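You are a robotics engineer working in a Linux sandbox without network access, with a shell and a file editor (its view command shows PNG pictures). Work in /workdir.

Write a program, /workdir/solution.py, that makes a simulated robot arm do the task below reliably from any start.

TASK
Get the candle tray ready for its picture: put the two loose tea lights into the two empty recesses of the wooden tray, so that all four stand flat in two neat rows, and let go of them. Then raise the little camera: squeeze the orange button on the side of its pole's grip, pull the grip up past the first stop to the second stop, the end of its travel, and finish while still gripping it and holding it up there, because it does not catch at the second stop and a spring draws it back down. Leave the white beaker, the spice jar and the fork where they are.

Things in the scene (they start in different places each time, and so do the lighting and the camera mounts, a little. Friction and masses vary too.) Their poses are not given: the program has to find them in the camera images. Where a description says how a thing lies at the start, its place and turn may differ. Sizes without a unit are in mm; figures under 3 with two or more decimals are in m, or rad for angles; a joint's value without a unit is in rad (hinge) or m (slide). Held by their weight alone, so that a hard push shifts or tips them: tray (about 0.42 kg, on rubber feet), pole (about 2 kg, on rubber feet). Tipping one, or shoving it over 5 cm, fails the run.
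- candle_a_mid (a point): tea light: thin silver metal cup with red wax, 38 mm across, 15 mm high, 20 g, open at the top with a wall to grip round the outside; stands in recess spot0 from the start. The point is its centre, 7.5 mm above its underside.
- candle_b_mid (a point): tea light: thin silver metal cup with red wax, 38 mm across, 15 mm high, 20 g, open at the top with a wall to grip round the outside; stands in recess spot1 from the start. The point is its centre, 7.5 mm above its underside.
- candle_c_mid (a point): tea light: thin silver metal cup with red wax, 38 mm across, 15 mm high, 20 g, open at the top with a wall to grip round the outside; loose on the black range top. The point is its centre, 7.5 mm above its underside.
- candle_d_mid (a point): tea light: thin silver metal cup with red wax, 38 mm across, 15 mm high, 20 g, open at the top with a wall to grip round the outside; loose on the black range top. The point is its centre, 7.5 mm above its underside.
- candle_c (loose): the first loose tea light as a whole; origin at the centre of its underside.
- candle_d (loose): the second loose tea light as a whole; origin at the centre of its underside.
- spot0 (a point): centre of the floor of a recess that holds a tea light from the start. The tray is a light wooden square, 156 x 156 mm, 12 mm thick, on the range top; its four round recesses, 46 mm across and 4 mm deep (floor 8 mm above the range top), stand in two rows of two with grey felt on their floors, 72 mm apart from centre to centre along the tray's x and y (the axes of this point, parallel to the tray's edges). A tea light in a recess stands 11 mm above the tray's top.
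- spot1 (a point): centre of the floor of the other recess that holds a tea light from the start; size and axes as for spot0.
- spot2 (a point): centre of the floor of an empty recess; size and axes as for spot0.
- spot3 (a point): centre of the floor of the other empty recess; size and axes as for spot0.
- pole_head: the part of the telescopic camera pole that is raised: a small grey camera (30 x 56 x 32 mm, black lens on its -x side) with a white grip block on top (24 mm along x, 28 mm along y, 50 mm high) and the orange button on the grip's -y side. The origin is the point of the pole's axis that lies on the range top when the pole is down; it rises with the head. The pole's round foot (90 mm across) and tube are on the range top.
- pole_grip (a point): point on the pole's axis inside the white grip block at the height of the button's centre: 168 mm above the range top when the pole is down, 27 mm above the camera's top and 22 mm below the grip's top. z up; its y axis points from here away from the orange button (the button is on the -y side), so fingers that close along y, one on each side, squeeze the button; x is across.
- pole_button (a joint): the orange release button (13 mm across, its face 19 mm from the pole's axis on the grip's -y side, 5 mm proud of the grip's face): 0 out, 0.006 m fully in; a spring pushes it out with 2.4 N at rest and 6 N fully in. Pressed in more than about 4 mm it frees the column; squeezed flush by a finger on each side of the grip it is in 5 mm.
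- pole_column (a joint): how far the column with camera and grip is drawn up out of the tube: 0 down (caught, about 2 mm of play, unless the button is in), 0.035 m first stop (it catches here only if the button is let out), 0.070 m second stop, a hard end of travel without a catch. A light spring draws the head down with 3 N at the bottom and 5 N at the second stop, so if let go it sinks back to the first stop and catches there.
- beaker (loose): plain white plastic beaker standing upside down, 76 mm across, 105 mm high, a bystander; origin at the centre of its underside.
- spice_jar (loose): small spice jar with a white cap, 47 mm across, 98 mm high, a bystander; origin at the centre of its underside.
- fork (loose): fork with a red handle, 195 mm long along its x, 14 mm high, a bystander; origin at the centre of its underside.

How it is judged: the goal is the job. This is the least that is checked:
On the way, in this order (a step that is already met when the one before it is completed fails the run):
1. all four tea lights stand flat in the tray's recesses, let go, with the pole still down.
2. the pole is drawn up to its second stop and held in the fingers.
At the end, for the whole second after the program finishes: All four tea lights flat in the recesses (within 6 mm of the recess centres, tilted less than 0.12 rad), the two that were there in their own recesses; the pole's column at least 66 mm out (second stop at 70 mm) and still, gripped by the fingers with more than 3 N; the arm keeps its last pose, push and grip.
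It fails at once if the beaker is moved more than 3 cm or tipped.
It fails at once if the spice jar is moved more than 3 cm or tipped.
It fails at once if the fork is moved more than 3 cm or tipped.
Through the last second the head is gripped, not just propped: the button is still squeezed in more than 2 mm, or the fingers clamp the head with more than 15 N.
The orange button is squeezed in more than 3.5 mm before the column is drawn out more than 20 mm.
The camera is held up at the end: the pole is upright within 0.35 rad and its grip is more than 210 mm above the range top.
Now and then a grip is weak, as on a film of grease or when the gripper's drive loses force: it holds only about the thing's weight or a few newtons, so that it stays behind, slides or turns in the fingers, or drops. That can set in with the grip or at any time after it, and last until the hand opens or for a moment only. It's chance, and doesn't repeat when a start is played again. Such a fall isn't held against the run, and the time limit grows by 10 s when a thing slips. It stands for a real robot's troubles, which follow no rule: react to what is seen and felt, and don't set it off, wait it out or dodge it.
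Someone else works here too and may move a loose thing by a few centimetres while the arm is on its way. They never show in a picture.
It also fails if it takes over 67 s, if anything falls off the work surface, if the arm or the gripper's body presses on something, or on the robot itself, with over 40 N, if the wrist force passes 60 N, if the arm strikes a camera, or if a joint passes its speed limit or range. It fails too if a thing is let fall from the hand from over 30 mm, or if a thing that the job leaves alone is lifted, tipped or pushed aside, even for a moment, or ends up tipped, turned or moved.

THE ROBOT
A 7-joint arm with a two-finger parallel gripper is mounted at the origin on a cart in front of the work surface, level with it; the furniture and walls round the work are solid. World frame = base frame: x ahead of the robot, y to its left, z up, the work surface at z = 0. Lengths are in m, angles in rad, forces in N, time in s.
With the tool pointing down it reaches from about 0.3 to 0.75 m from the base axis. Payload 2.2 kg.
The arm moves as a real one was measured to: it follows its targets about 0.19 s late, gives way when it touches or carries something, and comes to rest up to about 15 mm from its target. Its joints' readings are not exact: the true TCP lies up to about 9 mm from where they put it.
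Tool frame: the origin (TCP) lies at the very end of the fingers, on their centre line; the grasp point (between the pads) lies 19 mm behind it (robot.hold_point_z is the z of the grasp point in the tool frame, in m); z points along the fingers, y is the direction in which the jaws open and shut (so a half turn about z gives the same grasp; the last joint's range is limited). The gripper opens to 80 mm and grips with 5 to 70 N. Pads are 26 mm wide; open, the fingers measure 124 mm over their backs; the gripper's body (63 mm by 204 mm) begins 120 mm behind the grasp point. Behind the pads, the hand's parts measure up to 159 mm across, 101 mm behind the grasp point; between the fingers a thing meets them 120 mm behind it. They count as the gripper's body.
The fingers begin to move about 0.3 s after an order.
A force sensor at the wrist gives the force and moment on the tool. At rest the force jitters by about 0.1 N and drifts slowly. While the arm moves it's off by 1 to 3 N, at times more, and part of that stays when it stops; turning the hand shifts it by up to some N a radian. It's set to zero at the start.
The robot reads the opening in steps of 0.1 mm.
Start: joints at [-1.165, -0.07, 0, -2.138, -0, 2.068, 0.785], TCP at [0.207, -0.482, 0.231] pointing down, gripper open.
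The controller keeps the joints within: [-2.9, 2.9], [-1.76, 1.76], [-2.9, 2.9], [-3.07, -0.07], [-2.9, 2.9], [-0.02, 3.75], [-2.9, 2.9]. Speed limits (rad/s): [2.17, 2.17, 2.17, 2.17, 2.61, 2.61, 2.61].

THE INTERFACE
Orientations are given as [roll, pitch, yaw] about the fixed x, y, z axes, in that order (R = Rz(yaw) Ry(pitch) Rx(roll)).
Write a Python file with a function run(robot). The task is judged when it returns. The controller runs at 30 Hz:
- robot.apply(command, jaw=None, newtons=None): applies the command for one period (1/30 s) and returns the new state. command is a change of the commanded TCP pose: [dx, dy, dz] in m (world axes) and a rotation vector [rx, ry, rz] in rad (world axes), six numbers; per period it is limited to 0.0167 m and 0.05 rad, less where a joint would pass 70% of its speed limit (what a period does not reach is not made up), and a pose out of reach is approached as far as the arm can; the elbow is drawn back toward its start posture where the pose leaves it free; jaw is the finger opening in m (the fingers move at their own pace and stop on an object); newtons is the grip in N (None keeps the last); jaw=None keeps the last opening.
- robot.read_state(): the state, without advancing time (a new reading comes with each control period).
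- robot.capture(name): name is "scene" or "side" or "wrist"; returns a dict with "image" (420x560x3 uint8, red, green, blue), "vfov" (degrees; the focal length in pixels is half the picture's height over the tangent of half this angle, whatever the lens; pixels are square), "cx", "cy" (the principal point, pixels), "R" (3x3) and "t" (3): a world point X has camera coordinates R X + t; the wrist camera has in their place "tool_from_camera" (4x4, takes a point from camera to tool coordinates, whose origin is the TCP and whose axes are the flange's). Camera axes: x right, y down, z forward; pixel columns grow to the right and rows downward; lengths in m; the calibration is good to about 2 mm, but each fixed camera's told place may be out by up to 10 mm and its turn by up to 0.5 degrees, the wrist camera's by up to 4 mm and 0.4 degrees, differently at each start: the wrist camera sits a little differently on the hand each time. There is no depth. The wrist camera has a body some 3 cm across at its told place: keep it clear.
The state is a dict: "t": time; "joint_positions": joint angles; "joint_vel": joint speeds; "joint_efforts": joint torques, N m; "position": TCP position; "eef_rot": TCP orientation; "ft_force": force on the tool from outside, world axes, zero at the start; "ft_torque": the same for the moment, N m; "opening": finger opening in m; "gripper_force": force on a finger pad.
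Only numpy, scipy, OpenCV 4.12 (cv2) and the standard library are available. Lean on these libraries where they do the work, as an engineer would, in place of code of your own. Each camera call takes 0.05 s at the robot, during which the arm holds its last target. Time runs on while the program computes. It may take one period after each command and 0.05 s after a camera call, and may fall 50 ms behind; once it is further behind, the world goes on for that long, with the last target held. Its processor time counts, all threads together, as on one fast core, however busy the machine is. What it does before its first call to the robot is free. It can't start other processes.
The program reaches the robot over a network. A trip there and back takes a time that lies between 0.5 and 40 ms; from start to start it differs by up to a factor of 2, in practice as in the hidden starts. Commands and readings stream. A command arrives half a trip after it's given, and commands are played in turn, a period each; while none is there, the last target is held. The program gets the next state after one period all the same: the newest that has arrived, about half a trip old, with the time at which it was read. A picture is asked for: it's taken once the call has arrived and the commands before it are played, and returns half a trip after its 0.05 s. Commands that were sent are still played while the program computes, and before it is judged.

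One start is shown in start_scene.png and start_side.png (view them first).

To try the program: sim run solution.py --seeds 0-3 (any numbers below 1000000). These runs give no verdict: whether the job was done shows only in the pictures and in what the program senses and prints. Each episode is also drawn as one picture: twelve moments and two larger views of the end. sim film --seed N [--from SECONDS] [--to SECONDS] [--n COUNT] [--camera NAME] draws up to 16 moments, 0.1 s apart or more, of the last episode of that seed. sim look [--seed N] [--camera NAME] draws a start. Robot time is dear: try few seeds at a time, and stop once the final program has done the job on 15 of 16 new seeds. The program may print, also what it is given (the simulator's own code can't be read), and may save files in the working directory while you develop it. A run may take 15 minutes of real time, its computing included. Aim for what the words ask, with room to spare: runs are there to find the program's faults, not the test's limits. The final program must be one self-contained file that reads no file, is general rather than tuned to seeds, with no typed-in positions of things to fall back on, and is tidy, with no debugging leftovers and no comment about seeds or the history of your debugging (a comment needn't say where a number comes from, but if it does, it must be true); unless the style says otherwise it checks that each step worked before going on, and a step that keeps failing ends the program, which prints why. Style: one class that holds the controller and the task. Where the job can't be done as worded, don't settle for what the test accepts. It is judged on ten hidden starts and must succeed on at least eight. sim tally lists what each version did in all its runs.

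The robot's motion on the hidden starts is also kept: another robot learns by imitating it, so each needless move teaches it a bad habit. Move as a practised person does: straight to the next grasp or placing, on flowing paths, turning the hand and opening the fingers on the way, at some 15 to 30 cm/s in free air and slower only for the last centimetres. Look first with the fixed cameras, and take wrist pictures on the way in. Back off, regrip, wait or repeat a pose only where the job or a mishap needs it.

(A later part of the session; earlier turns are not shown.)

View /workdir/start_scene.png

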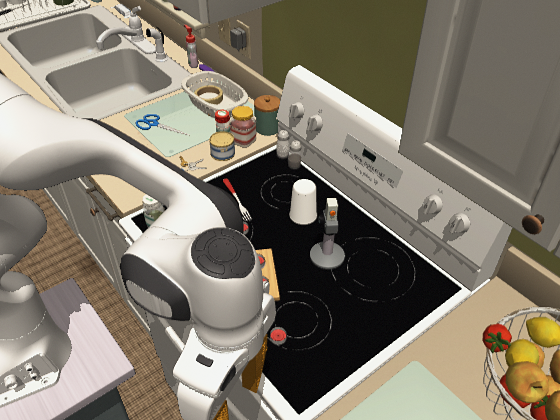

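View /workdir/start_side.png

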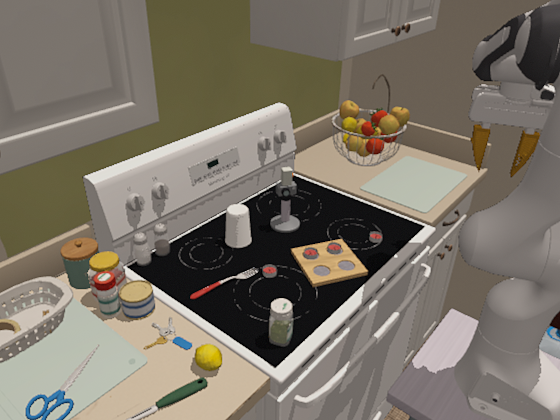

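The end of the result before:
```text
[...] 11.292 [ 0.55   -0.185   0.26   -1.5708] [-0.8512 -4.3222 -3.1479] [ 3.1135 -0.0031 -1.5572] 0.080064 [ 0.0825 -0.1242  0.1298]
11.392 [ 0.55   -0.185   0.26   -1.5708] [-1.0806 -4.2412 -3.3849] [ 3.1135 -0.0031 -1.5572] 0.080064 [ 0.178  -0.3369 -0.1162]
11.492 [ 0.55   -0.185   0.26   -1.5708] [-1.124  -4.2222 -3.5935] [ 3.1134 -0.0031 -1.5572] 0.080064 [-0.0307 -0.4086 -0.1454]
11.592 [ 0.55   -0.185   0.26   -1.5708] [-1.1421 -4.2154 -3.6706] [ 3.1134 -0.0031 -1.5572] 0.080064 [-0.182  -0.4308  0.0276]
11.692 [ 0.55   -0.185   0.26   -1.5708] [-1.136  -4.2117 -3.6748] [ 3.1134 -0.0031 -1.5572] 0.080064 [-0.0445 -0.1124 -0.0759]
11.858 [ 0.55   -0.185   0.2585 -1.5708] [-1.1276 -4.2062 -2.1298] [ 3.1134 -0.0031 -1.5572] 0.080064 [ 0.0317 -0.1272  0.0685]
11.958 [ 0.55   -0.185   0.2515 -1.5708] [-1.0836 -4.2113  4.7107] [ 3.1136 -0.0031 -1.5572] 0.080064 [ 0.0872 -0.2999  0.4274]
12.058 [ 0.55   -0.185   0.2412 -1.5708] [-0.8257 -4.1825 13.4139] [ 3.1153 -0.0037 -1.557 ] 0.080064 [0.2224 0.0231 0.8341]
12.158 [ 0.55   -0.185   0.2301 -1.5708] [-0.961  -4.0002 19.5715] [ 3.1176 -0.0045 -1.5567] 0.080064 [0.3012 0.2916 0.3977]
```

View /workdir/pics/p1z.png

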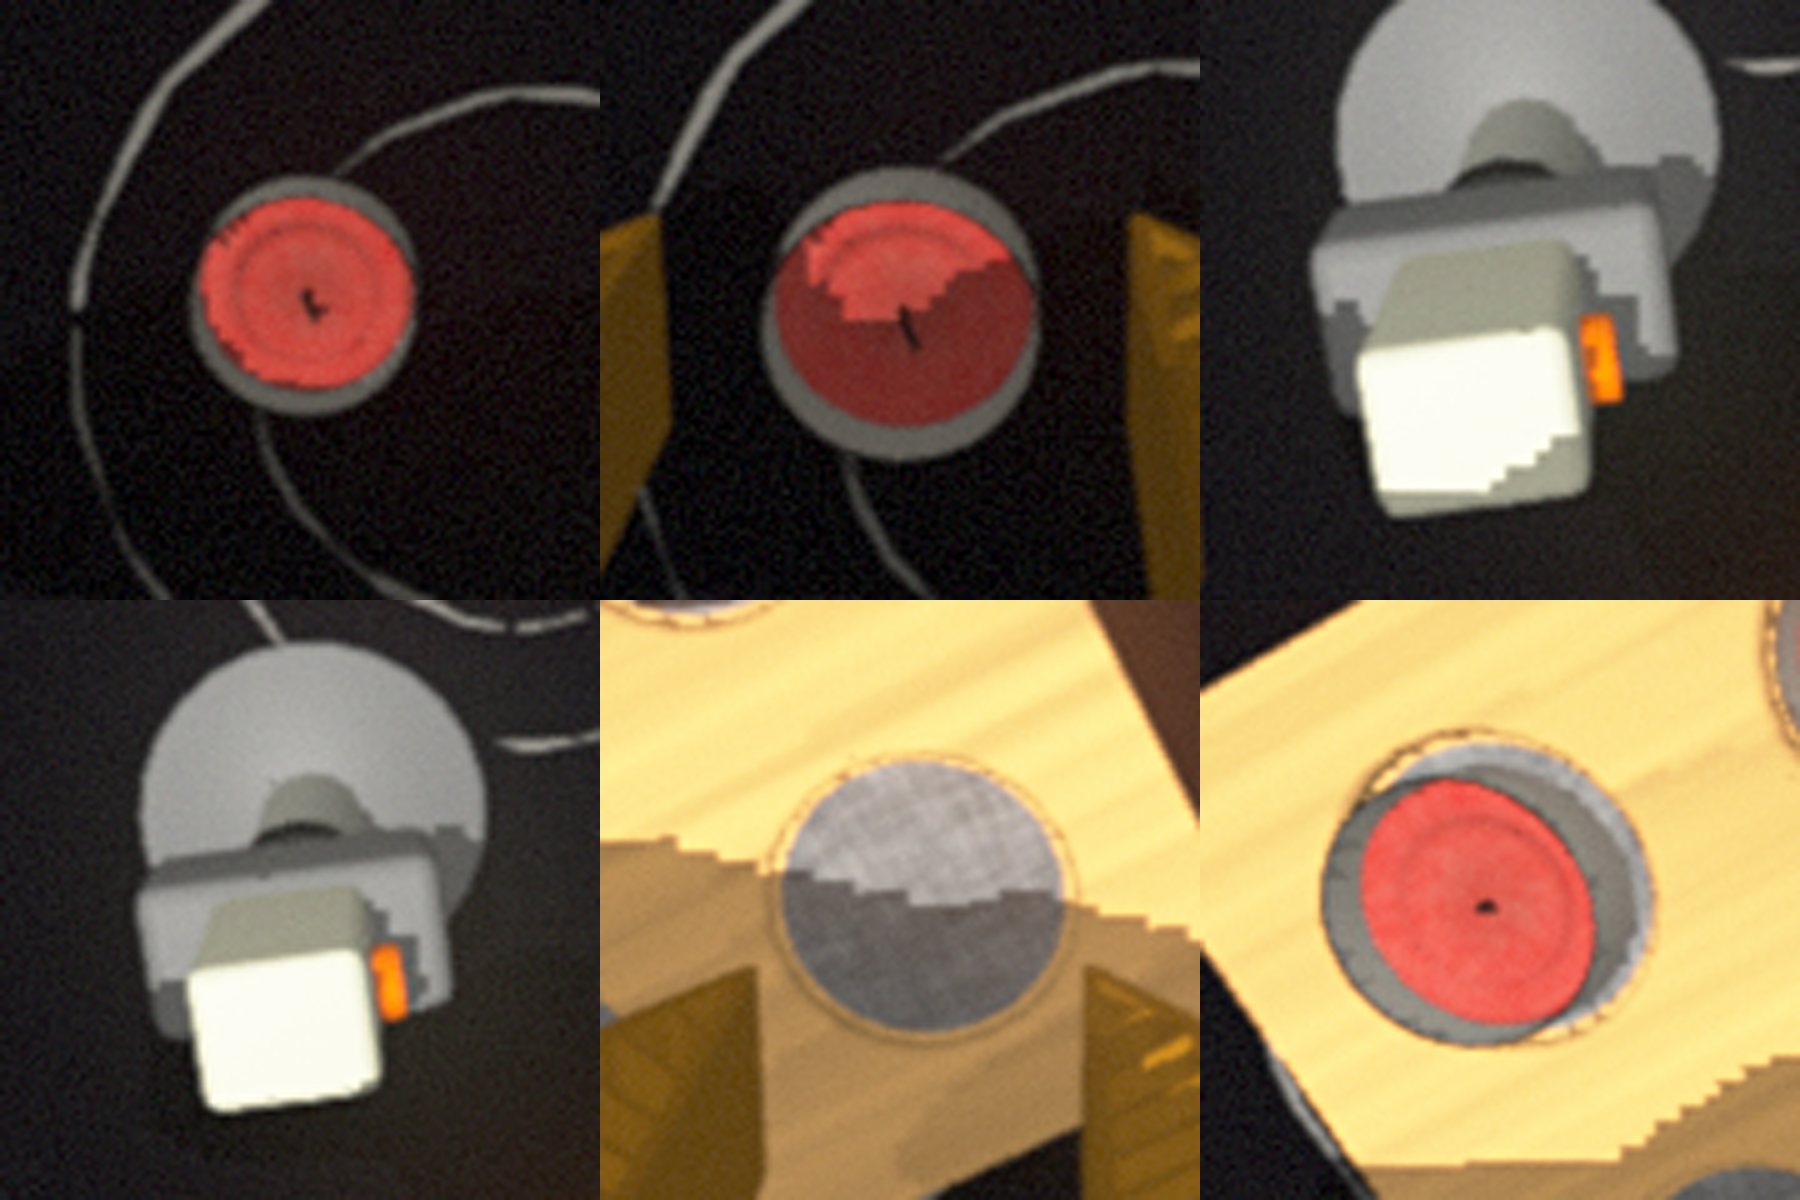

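```bash
cd /workdir; cat > dev/an1.py <<'E'
import pickle,cv2,glob,numpy as np
from scipy.spatial.transform import Rotation as Ro
from scipy.optimize import least_squares
from scipy import ndimage as ni
np.set_printoptions(precision=3,suppress=True,linewidth=200)
log,pics=pickle.load(open('data/probe1.pkl','rb'))
D=[pickle.load(open(f,'rb')) for f in sorted(glob.glob('data/start_*.pkl'))]
def corners(c):
    im=c['image'].astype(np.float32); s=(im[...,0]-im[...,2])/(im[...,0]+im[...,2]+10)
    S=cv2.resize(s,None,fx=4,fy=4,interpolation=cv2.INTER_CUBIC)
    m=(S>.58).astype(np.uint8); m[:800]=0
    m=cv2.morphologyEx(m,cv2.MORPH_OPEN,np.ones((3,3)))
    cs,_=cv2.findContours(m,cv2.RETR_EXTERNAL,cv2.CHAIN_APPROX_NONE); cs=sorted(sorted(cs,key=cv2.contourArea)[-2:],key=lambda c:c[:,0,0].mean())
    out=[]
    for k,cn in zip((1,-1),cs):
        p=(cn[:,0]+.5)/4-.5
        top=p[np.argmax(k*p[:,0]*.7-p[:,1])]; bot=p[np.argmax(k*p[:,0]+.2*p[:,1])]
        out+= [top,bot]
    return np.array(out)
def tool(c,uv,z=0):
    f=210/np.tan(np.radians(c['vfov'])/2);T=c['tool_from_camera']
    d=np.c_[(uv-[c['cx'],c['cy']])/f,np.ones(len(uv))]@T[:3,:3].T
    return (T[:3,3]+d*((z-T[2,3])/d[:,2])[:,None])[:,:2]*1000
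A=np.array([tool(d['wrist'],corners(d['wrist'])).ravel() for d in D]);print(A);print(A.mean(0),A.std(0))
for p in pics:
    if p['tag'] in('c_mid','c_lo','c_y','p_lo'): print(p['tag'],p['s']['opening'],tool(p['c'],corners(p['c'])).ravel())
# timing
T=np.array([s['t'] for _,_,s in log]+[p['s']['t'] for p in pics]);S=[s for _,_,s in log]+[p['s'] for p in pics];o=np.argsort(T);T=T[o];S=[S[i] for i in o]
P=np.array([s['position'] for s in S]);Q=Ro.from_euler('xyz',[s['eef_rot'] for s in S]).as_matrix().reshape(-1,9)
def cand(p,dt,z=.0135):
    c=p['c'];t=p['s']['t']+dt
    pos=np.array([np.interp(t,T,P[:,i]) for i in range(3)]);R=np.array([np.interp(t,T,Q[:,i]) for i in range(9)]).reshape(3,3)
    im=c['image'].astype(float);m=((im[...,0]-im[...,1])/(im[...,0]+im[...,1]+30)>.3)&(im[...,1]<2*im[...,2]);m[290:]=0
    l,n=ni.label(m);m=ni.binary_fill_holes(l==np.bincount(l[l>0]).argmax());v,u=np.nonzero(m)
    f=210/np.tan(np.radians(c['vfov'])/2);X=c['tool_from_camera'];o=pos+R@X[:3,3]
    d=np.c_[(u-c['cx'])/f,(v-c['cy'])/f,np.ones(len(u))]@(R@X[:3,:3]).T
    W=o+d*((z-o[2])/d[:,2])[:,None]
    return np.r_[W.mean(0)[:2],2*np.sqrt(np.linalg.eigvalsh(np.cov(W[:,:2].T)))]*1000
for p in pics:
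    if p['tag'][0] in 'cp': print(p['tag'],round(p['s']['t']-p['t0'],3),*[cand(p,dt) for dt in (0,-.05,-.1)])
# lag model
tt=np.array([s['t'] for _,_,s in log]);C=np.array([c[:3] for c,_,_ in log]);M=np.array([s['position'] for _,_,s in log])
g=np.arange(0,tt[-1],1/240);U=C[np.clip(np.searchsorted(tt,g),0,len(C)-1)]
from scipy import signal
def sim(w,z,d):
    b,a=signal.bilinear([w*w],[1,2*z*w,w*w],240);y=signal.lfilter(b,a,U-U[0],axis=0)+U[0]
    return np.array([np.interp(tt-d,g,y[:,i]) for i in range(3)]).T
for ax in ([0],[1],[2],[0,1,2]):
    r=least_squares(lambda x:(lambda e:(e-e.mean(0)).ravel())((sim(*x)-M)[:,ax]*1000),[10,.8,.05]);print(ax,r.x,r.fun.std(),2*r.x[1]/r.x[0]+r.x[2])
E
python3 dev/an1.py
```

```text
[[  9.566 -43.043 -15.598 -42.878  -3.221  43.807 -32.608  44.435]
 [  8.49  -39.908 -16.581 -39.483   9.258  43.49  -16.426  43.543]
 [  9.112 -39.425 -16.081 -39.447   8.651  42.929 -17.236  43.12 ]
 [ 11.099 -40.605 -14.782 -40.568  11.099  42.694 -14.79   42.732]
 [ 15.209 -38.73  -10.079 -38.612  14.756  43.286  -9.28   42.837]
 [  1.037 -69.74   -8.798 -62.106   3.222  50.335 -40.165  55.875]
 [ 10.179 -40.085 -15.925 -39.891  10.486  43.882 -15.77   43.67 ]
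 [ 10.637 -41.509 -14.947 -41.63   11.097  41.819 -14.628  41.372]
 [  9.72  -42.158 -15.435 -42.266  10.026  39.378 -14.791  39.272]
 [-28.019 -75.191 -81.343 -79.568 -20.203  64.574 -57.484  69.078]
 [ 10.645 -41.508 -14.938 -41.628  10.339  41.118 -16.416  41.283]
 [  8.803 -38.277 -16.41  -38.413   8.803  43.508 -17.565  43.433]]
[  6.373 -45.848 -20.076 -45.541   6.193  45.068 -22.263  45.888] [10.809 12.028 18.623 11.937  9.075  6.378 13.43   8.002]
c_mid 0.080481 [  9.873 -42.73  -16.252 -42.02   10.945  39.202 -15.769  38.55 ]
c_lo 0.055043999999999996 [  10.486  -29.282  -18.22   -29.625   10.945   26.382 -123.059   40.59 ]
c_y 0.055043999999999996 [   9.873  -29.169  -16.908  -28.953   10.945   26.819 -121.809   40.554]
p_lo 0.080064 [ 10.179 -42.271 -14.783 -41.77   10.333  38.493 -15.933  38.705]
c_hi 0.067 [ 546.1   -304.048   17.062   18.059] [ 546.211 -303.819   17.066   18.062] [ 546.314 -303.612   17.07    18.064]
c_midmv 0.067 [ 545.828 -303.944   17.      17.95 ] [ 546.249 -303.777   17.028   17.98 ] [ 546.525 -303.595   17.042   17.995]
c_midmv 0.075 [ 545.413 -304.37    16.888   17.699] [ 546.301 -303.84    17.094   17.921] [ 547.58  -303.673   17.267   18.114]
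c_midmv 0.067 [ 546.204 -304.597   16.709   17.629] [ 546.19  -303.02    17.042   17.981] [ 546.195 -301.587   17.353   18.311]
c_midmv 0.067 [ 546.066 -303.735   16.603   17.525] [ 546.261 -302.169   16.939   17.881] [ 546.474 -300.67    17.271   18.234]
c_midmv 0.067 [ 545.981 -302.489   16.631   17.541] [ 546.181 -301.455   16.837   17.759] [ 546.403 -300.375   17.063   17.998]
c_mid 0.067 [ 546.114 -301.485   16.676   17.82 ] [ 546.194 -301.332   16.681   17.823] [ 546.271 -301.177   16.687   17.825]
c_lo 0.075 [ 546.132 -300.141   16.373   17.439] [ 546.178 -300.055   16.377   17.441] [ 546.227 -299.972   16.38    17.442]
c_x 0.067 [ 546.29  -300.01    16.468   17.521] [ 546.291 -299.963   16.468   17.52 ] [ 546.303 -299.9     16.469   17.519]
c_y 0.075 [ 546.313 -299.929   16.378   17.435] [ 546.302 -299.938   16.378   17.435] [ 546.289 -299.949   16.378   17.435]
p_himv 0.067 [ 546.615 -303.511   17.118   18.102] [ 546.306 -304.401   17.089   18.073] [ 545.934 -305.063   17.02    18.   ]
p_himv 0.067 [ 546.819 -300.045   17.135   18.105] [ 546.26  -304.166   17.157   18.132] [ 545.439 -307.361   17.172   18.151]
p_himv 0.067 [ 546.05  -296.609   17.821   18.029] [ 546.481 -304.199   17.817   18.026] [ 546.76  -311.113   17.815   18.027]
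p_himv 0.067 [ 545.282 -296.075   17.701   18.216] [ 546.225 -303.766   17.684   18.199] [ 546.998 -311.359   17.664   18.178]
p_himv 0.075 [ 545.294 -297.493   17.887   18.309] [ 546.266 -302.765   17.881   18.303] [ 547.243 -308.288   17.874   18.295]
p_hi 0.067 [ 546.551 -303.074   17.888   18.211] [ 546.548 -303.076   17.888   18.211] [ 546.54  -303.079   17.888   18.211]
p_lo 0.067 [ 546.38  -302.196   18.006   18.012] [ 546.389 -302.162   18.005   18.012] [ 546.396 -302.13    18.005   18.011]
[0] [9.641 0.671 0.09 ] 3.1921575479064432 0.22920760424079184
[1] [21.704  0.217  0.208] 3.6332667294682577 0.2283268776186406
[2] [11.219  0.629  0.132] 1.8962523869664771 0.24451350540609862
[0, 1, 2] [10.903  0.587  0.127] 3.0685855906644224 0.23509446890090271
```

```bash
cd /workdir; cat > dev/an2.py <<'E'
import pickle,cv2,glob,numpy as np
np.set_printoptions(precision=2,suppress=True,linewidth=200)
log,pics=pickle.load(open('data/probe1.pkl','rb'))
D=[pickle.load(open(f,'rb')) for f in sorted(glob.glob('data/start_*.pkl'))]
def tool(c,uv,z=0):
    f=210/np.tan(np.radians(c['vfov'])/2);T=c['tool_from_camera']
    d=np.c_[(uv-[c['cx'],c['cy']])/f,np.ones(len(uv))]@T[:3,:3].T
    return (T[:3,3]+d*((z-T[2,3])/d[:,2])[:,None])[:,:2]*1000
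def line(F,G,a,b):
    a=np.array(a,float);b=np.array(b,float)
    for feat,L in((F,9),(G,2.5)):
        t=(b-a)/np.linalg.norm(b-a);n=np.array([t[1],-t[0]]);P=a+np.linspace(0,1,15)[:,None]*(b-a);s=np.arange(-L,L+.01,.25)
        X=(P[:,None]+s[None,:,None]*n).astype(np.float32);pr=cv2.remap(feat,X[...,0],X[...,1],cv2.INTER_CUBIC)
        g=np.abs(pr[:,4:]-pr[:,:-4]);o=s[2:-2][g.argmax(1)];u=np.linspace(0,1,15);k=np.abs(o-np.median(o))<2;c=np.polyfit(u[k],o[k],1)
        a,b=a+n*c[1],b+n*c.sum()
    return np.cross([*a,1],[*b,1])
def cor(c,sh=0,black=False):
    im=c['image'].astype(np.float32);F=(im[...,0]-im[...,2])/(im[...,0]+im[...,2]+10);G=im[...,0]-im[...,2] if black else im[...,2].copy()
    out=[]
    for k,(T,B,O,I) in zip((1,-1),[((185,234),(187,272),(150,247),(175,295)),((324,234),(323,272),(355,246),(331,297))]):
        T,B,O,I=[np.array(p,float)+[k*sh,0] for p in (T,B,O,I)]
        l1=line(F,G,T+.25*(B-T),T+.8*(B-T));l2=line(F,G,T+.3*(O-T),O);l3=line(F,G,B+.3*(I-B),I)
        p=np.cross(l1,l2);q=np.cross(l1,l3);p=p[:2]/p[2];q=q[:2]/q[2]
        d=np.array([l2[1],-l2[0]]);d*=np.sign(d[1])/np.linalg.norm(d)
        out+=[p,q,p+30*d]
    return tool(c,np.array(out)).ravel()
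A=np.array([cor(d['wrist']) for d in D]);print(A);print(A.mean(0),A.std(0),A[:,7]-A[:,1],A[:,9]-A[:,3])
for p in pics:
    if p['tag'] in('c_mid','c_lo','c_y','p_lo'): print(p['tag'],p['s']['opening'],cor(p['c'],(.0805-p['s']['opening'])*860,True))
P={p['tag']:p for p in pics}
cv2.imwrite('pics/f.png',np.vstack([cv2.resize(P[t]['c']['image'][200:,:,::-1],None,fx=3,fy=3) for t in ('c_mid','t_lo')]+[np.hstack([cv2.resize(P['p_lo' ]['c']['image'][:1,:1],(1680,1))])]))
S=[p for p in pics if p['tag']=='side'][1]
cv2.imwrite('pics/f2.png',cv2.resize(S['c']['image'][20:260,220:420,::-1],None,fx=5,fy=5,interpolation=cv2.INTER_CUBIC))
E
python3 dev/an2.py
```

View /workdir/pics/f.png

View /workdir/pics/f2.png

```text
[[ 10.64 -42.7  -15.54 -42.09   4.2  -59.68  11.39  38.86 -15.95  39.02   3.6   55.11]
 [ 10.23 -38.75 -16.62 -38.67   3.27 -55.56  10.25  42.78 -16.    42.83   2.94  59.28]
 [ 10.35 -38.69 -15.5  -38.05   3.59 -55.55   9.72  42.47 -15.82  42.21   2.37  58.97]
 [ 12.3  -39.94 -14.83 -39.8    5.82 -56.84  12.59  41.84 -14.5   41.96   5.23  58.25]
 [ 16.74 -37.44  -9.88 -37.99  10.44 -54.25   8.57  42.32  -9.97  42.48   2.45  59.23]
 [ 14.65 -38.54 -10.86 -38.39   8.08 -55.34  14.78  40.85 -12.18  41.34   7.78  57.32]
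 [ 11.65 -39.22 -15.53 -38.93   4.87 -56.04  11.91  42.84 -16.45  43.68   4.59  59.29]
 [ 11.94 -40.69 -14.93 -40.41   5.52 -57.62  12.59  40.37 -15.1   41.06   5.31  56.79]
 [ 10.92 -41.62 -14.81 -41.22   4.38 -58.55  11.47  38.45 -15.16  38.83   3.78  54.73]
 [ 13.11 -38.15 -13.32 -37.53   6.25 -54.91  13.18  43.35 -13.24  43.51   5.64  59.69]
 [ 11.69 -40.99 -14.35 -40.59   5.24 -57.92  11.38  40.59 -14.76  40.43   3.94  56.99]
 [ 10.32 -37.43 -16.28 -37.41   3.59 -54.29  10.29  42.72 -16.99  43.02   2.56  59.07]]
[ 12.05 -39.51 -14.37 -39.26   5.44 -56.38  11.51  41.45 -14.68  41.7    4.18  57.89] [1.89 1.61 1.98 1.47 1.99 1.67 1.61 1.55 1.92 1.55 1.54 1.62] [81.56 81.53 81.16 81.78 79.76 79.39 82.06 81.06 80.07 81.5  81.58 80.15] [81.11 81.5  80.26 81.76 80.47 79.74 82.62 81.47 80.05 81.05 81.02 80.42]
c_mid 0.080481 [ 11.09 -41.91 -15.26 -41.88   4.8  -58.9   12.25  38.3  -16.98  38.98   4.24  54.43]
c_lo 0.055043999999999996 [ 11.31 -28.92 -16.11 -29.02   4.46 -45.65   9.18  25.91 -19.85  25.5    5.2   43.17]
c_y 0.055043999999999996 [ 11.51 -28.92 -16.21 -28.97   4.49 -45.59  10.01  25.81 -14.51  25.6    5.7   42.98]
p_lo 0.080064 [ 11.25 -41.61 -16.   -41.57   4.85 -58.57  11.65  38.64 -14.74  38.23   3.95  54.92]
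```

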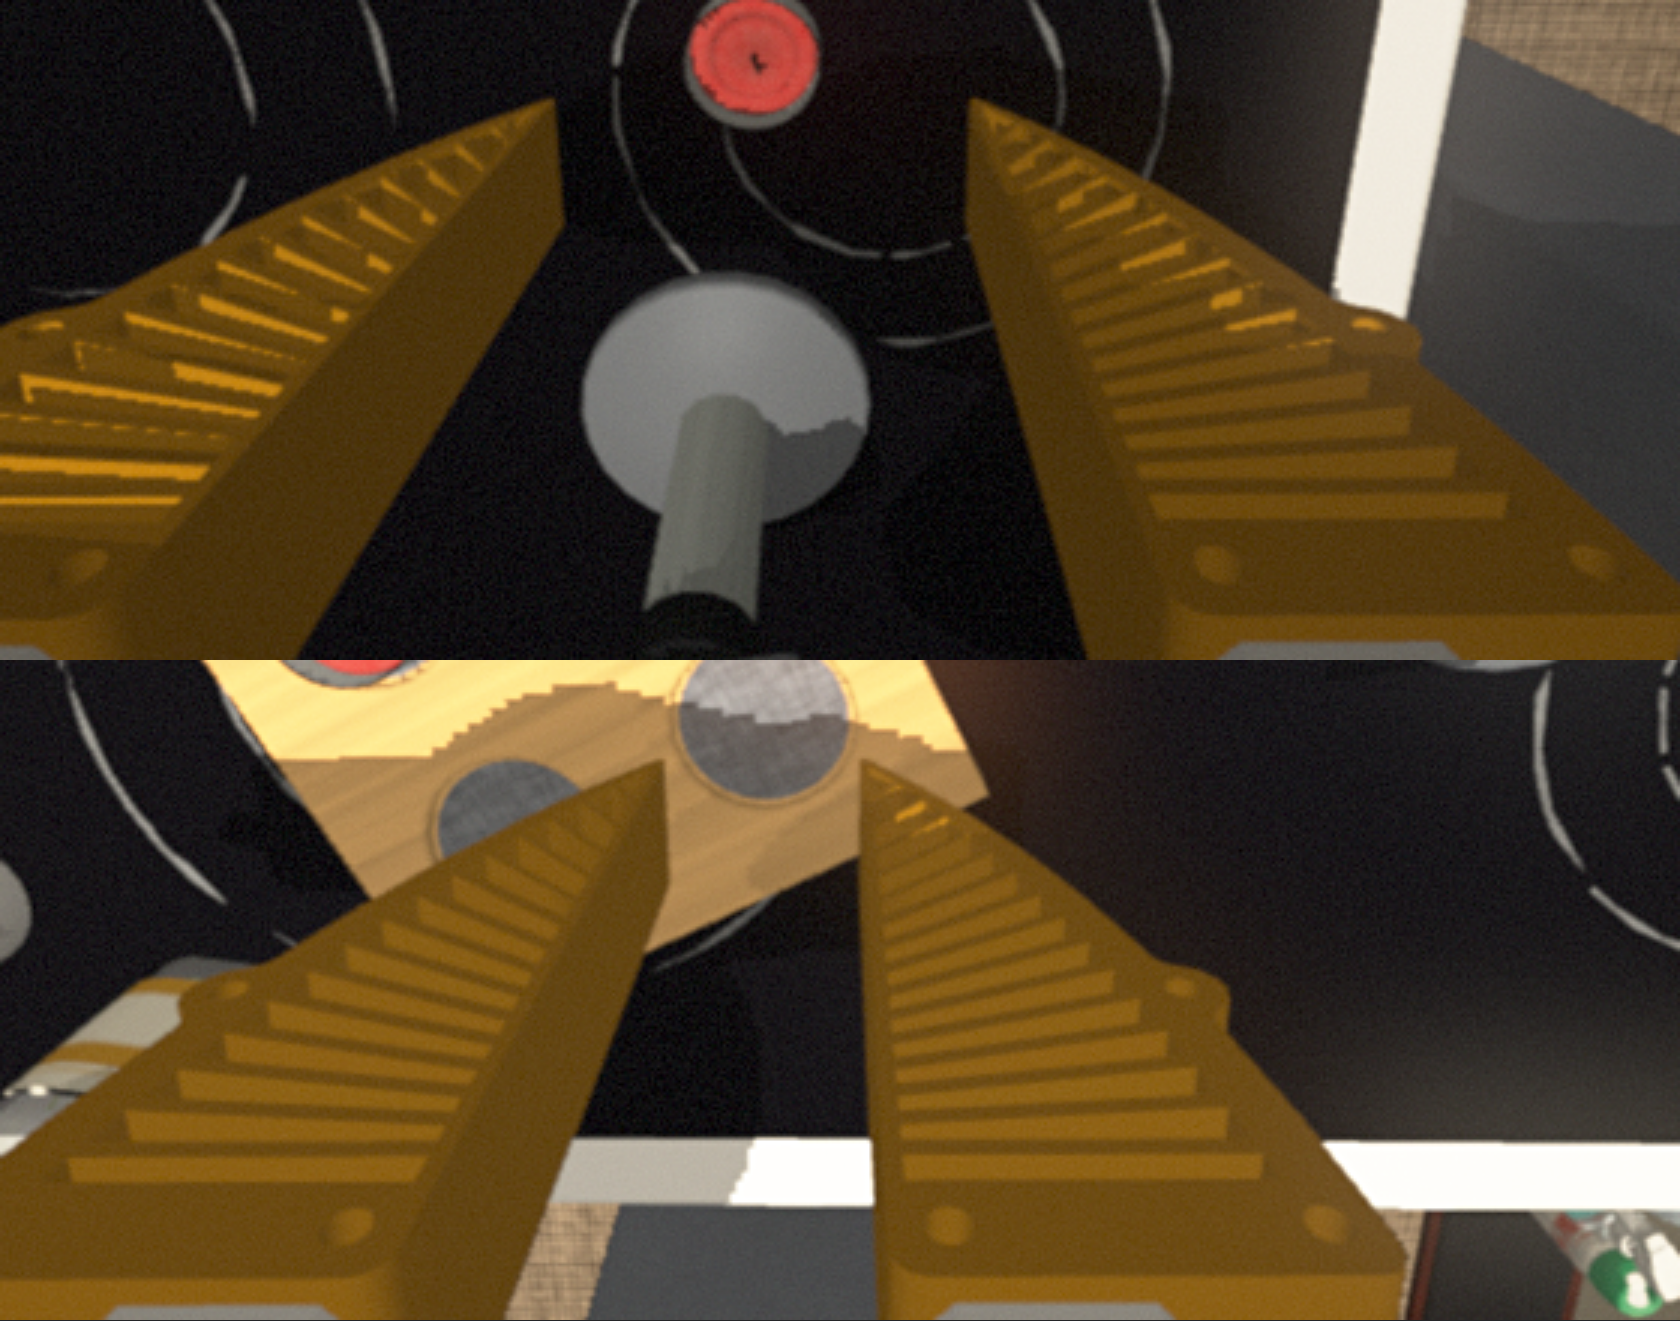

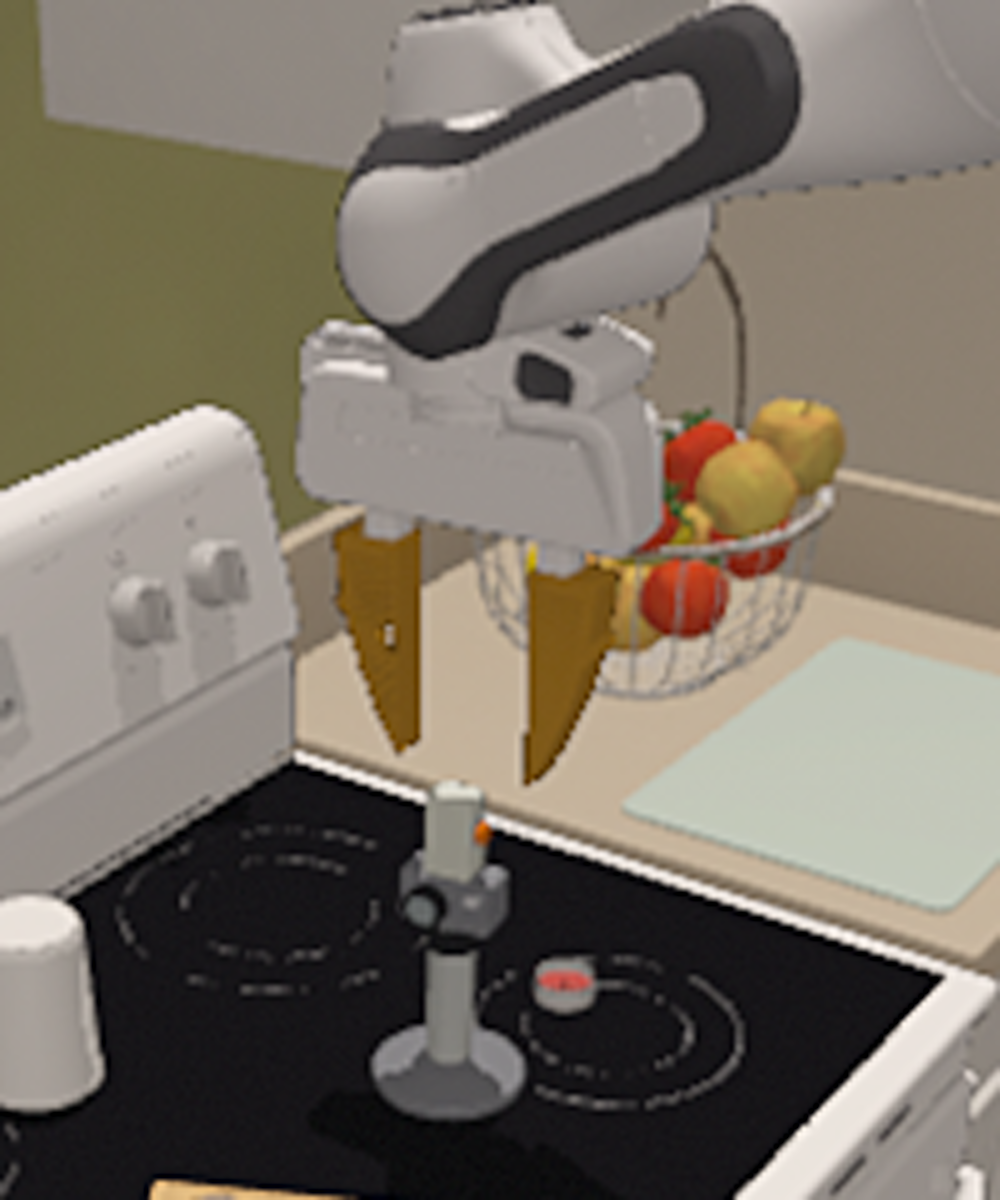

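```bash
cd /workdir; cat > dev/an3.py <<'E'
import pickle,cv2,glob,numpy as np
exec(open('dev/an2.py').read().split("A=np.array")[0].replace("G=im[...,0]-im[...,2] if black else im[...,2].copy()","L=(im/255)**GAM;G=L[...,0]-L[...,2] if black else L[...,2].copy()"))
for GAM in (1,2.2):
    a=cor(D[0]['wrist']);print(GAM,'start',a[7]-a[1],a[9]-a[3])
    for p in pics:
        if p['tag'] in('c_mid','c_lo','c_y','p_lo','c_hi'): a=cor(p['c'],(.0805-p['s']['opening'])*860,True);print(p['tag'],a[7]-a[1]-p['s']['opening']*1000+80.48,a[9]-a[3]-p['s']['opening']*1000+80.48)
P={p['tag']:p for p in pics}
print(P['c_y']['c']['image'][218:284,255].T); print(P['c_y']['c']['image'][252,222:290].T)
print(P['t_lo']['c']['image'][100,280:310].T);print(P['t_lo']['c']['image'][120,255:285].T)
print(P['c_mid']['c']['image'][255,180:192].T, D[0]['wrist']['image'][255,180:192].T)
E
python3 dev/an3.py
```

```text
1 start 81.55668330057824 81.1088043674105
c_hi 80.6556187720051 80.53922296797684
c_mid 80.20456665861788 80.85864355143924
c_lo 80.26419670377429 79.96238010301657
c_y 80.16014640120122 80.0042619805916
p_lo 80.66666996850194 80.21444145461332
2.2 start 81.43080006957257 80.3229585885116
c_hi 80.81099385169152 81.11031497253215
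c_mid 80.72042863769805 81.12292815067484
c_lo 80.63084174008131 80.53020605128845
c_y 80.73714702737044 80.5322950304987
p_lo 81.06272621323356 80.77506285448867
[[ 29  29  16  16  29  57  96 104 107 108 100  99 141 202 211 205 187 172 176 190 201 201 197 195 192 191 188 185 184 182 180 179 162 103  63  65  49  62  85  93 107 107 112 113 113 119 115 118 117
  114 115 120 119 117 113 114 108 101  96  92  97 100  98  82  35   1]
 [ 24  20   3  14  19  54  93  99 102 102  98  87  59  66  70  69  65  61  65  73  76  77  77  78  78  82  81  82  77  72  70  71  63  35  28  27  18  29  38  44  52  48  53  50  42  47  42  45  44
   42  42  48  47  46  40  43  45  72  95  90  94  94  93  80  32   2]
 [ 24  20   5  15  20  48  86  93  93  96  92  80  53  59  58  63  57  52  56  59  67  66  67  66  67  69  69  70  66  61  61  63  51  28  21  27  11  26  35  37  46  43  43  45  45  45  35  45  35
   36  38  42  40  41  32  34  38  67  87  82  87  88  86  73  30   2]]
[[ 18   7  11  10  13  43  69  88 103 110 115 113 117 114 111 114 109 112 112 113 119 151 193 202 196 195 193 190 188 190 185 174 130  63  67 113 117 122 114 102 106 101 105 106 110 110 116 111 113
  115 109 111 113 118 115 115 112 112 104  87  56  29  15  14  28  15  18  29]
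 [ 17   9  16  11  13  36  66  71  54  37  45  43  49  43  40  48  43  48  44  50  47  59  69  74  71  79  78  75  74  74  77  74  56  28  30  48  41  49  43  40  44  40  41  36  42  42  48  45  47
   46  45  40  43  47  47  44  42  40  44  45  38  27   4   4  21   9   0  20]
 [ 16  17  10  11  10  38  61  64  50  32  39  37  43  34  35  44  37  41  39  43  43  52  59  65  59  66  68  65  66  66  65  65  43  21  20  38  36  45  36  34  40  32  34  34  38  35  43  36  41
   41  33  38  38  37  39  39  37  38  36  41  34  25   6   7  23  12   1  22]]
[[74 74 74 75 72 73 74 66 66 65 64 62 58 57 62 61 61 55 56 61 54 56 50 52 50 48 50 44 47 46]
 [49 43 44 50 44 49 51 44 45 40 42 41 35 34 42 42 39 37 41 43 36 40 33 34 38 34 37 25 31 31]
 [30 30 30 35 34 34 40 34 32 29 33 28 27 24 32 34 32 29 33 36 31 34 25 24 31 28 30 22 26 30]]
[[252 252 252 252 252 252 251 251 251 252 254 250 209 131 126 127 109  89  89  91  90  93  88  85  83  84  85  84  80  78]
 [224 222 222 223 222 220 221 220 221 221 223 202 152  99 105 108  78  56  54  58  57  61  53  53  50  53  56  53  50  48]
 [139 135 133 139 133 133 133 133 135 133 136 116  90  70  96  97  66  41  34  39  42  44  37  34  34  38  34  40  34  33]]
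[[75 78 71 81 76 70 42  4  6  1  5 13]
 [49 53 48 56 56 49 30  0  9  4  3 10]
 [ 2 12  4 19  9 11  8  0 16  2  8 17]] [[100 100 100  97 101 152 235 248 216 148 127 129]
 [ 69  70  69  69  76 133 222 243 207 139 120 124]
 [ 21  16  18   9  36 104 192 231 188 128 115 115]]
```

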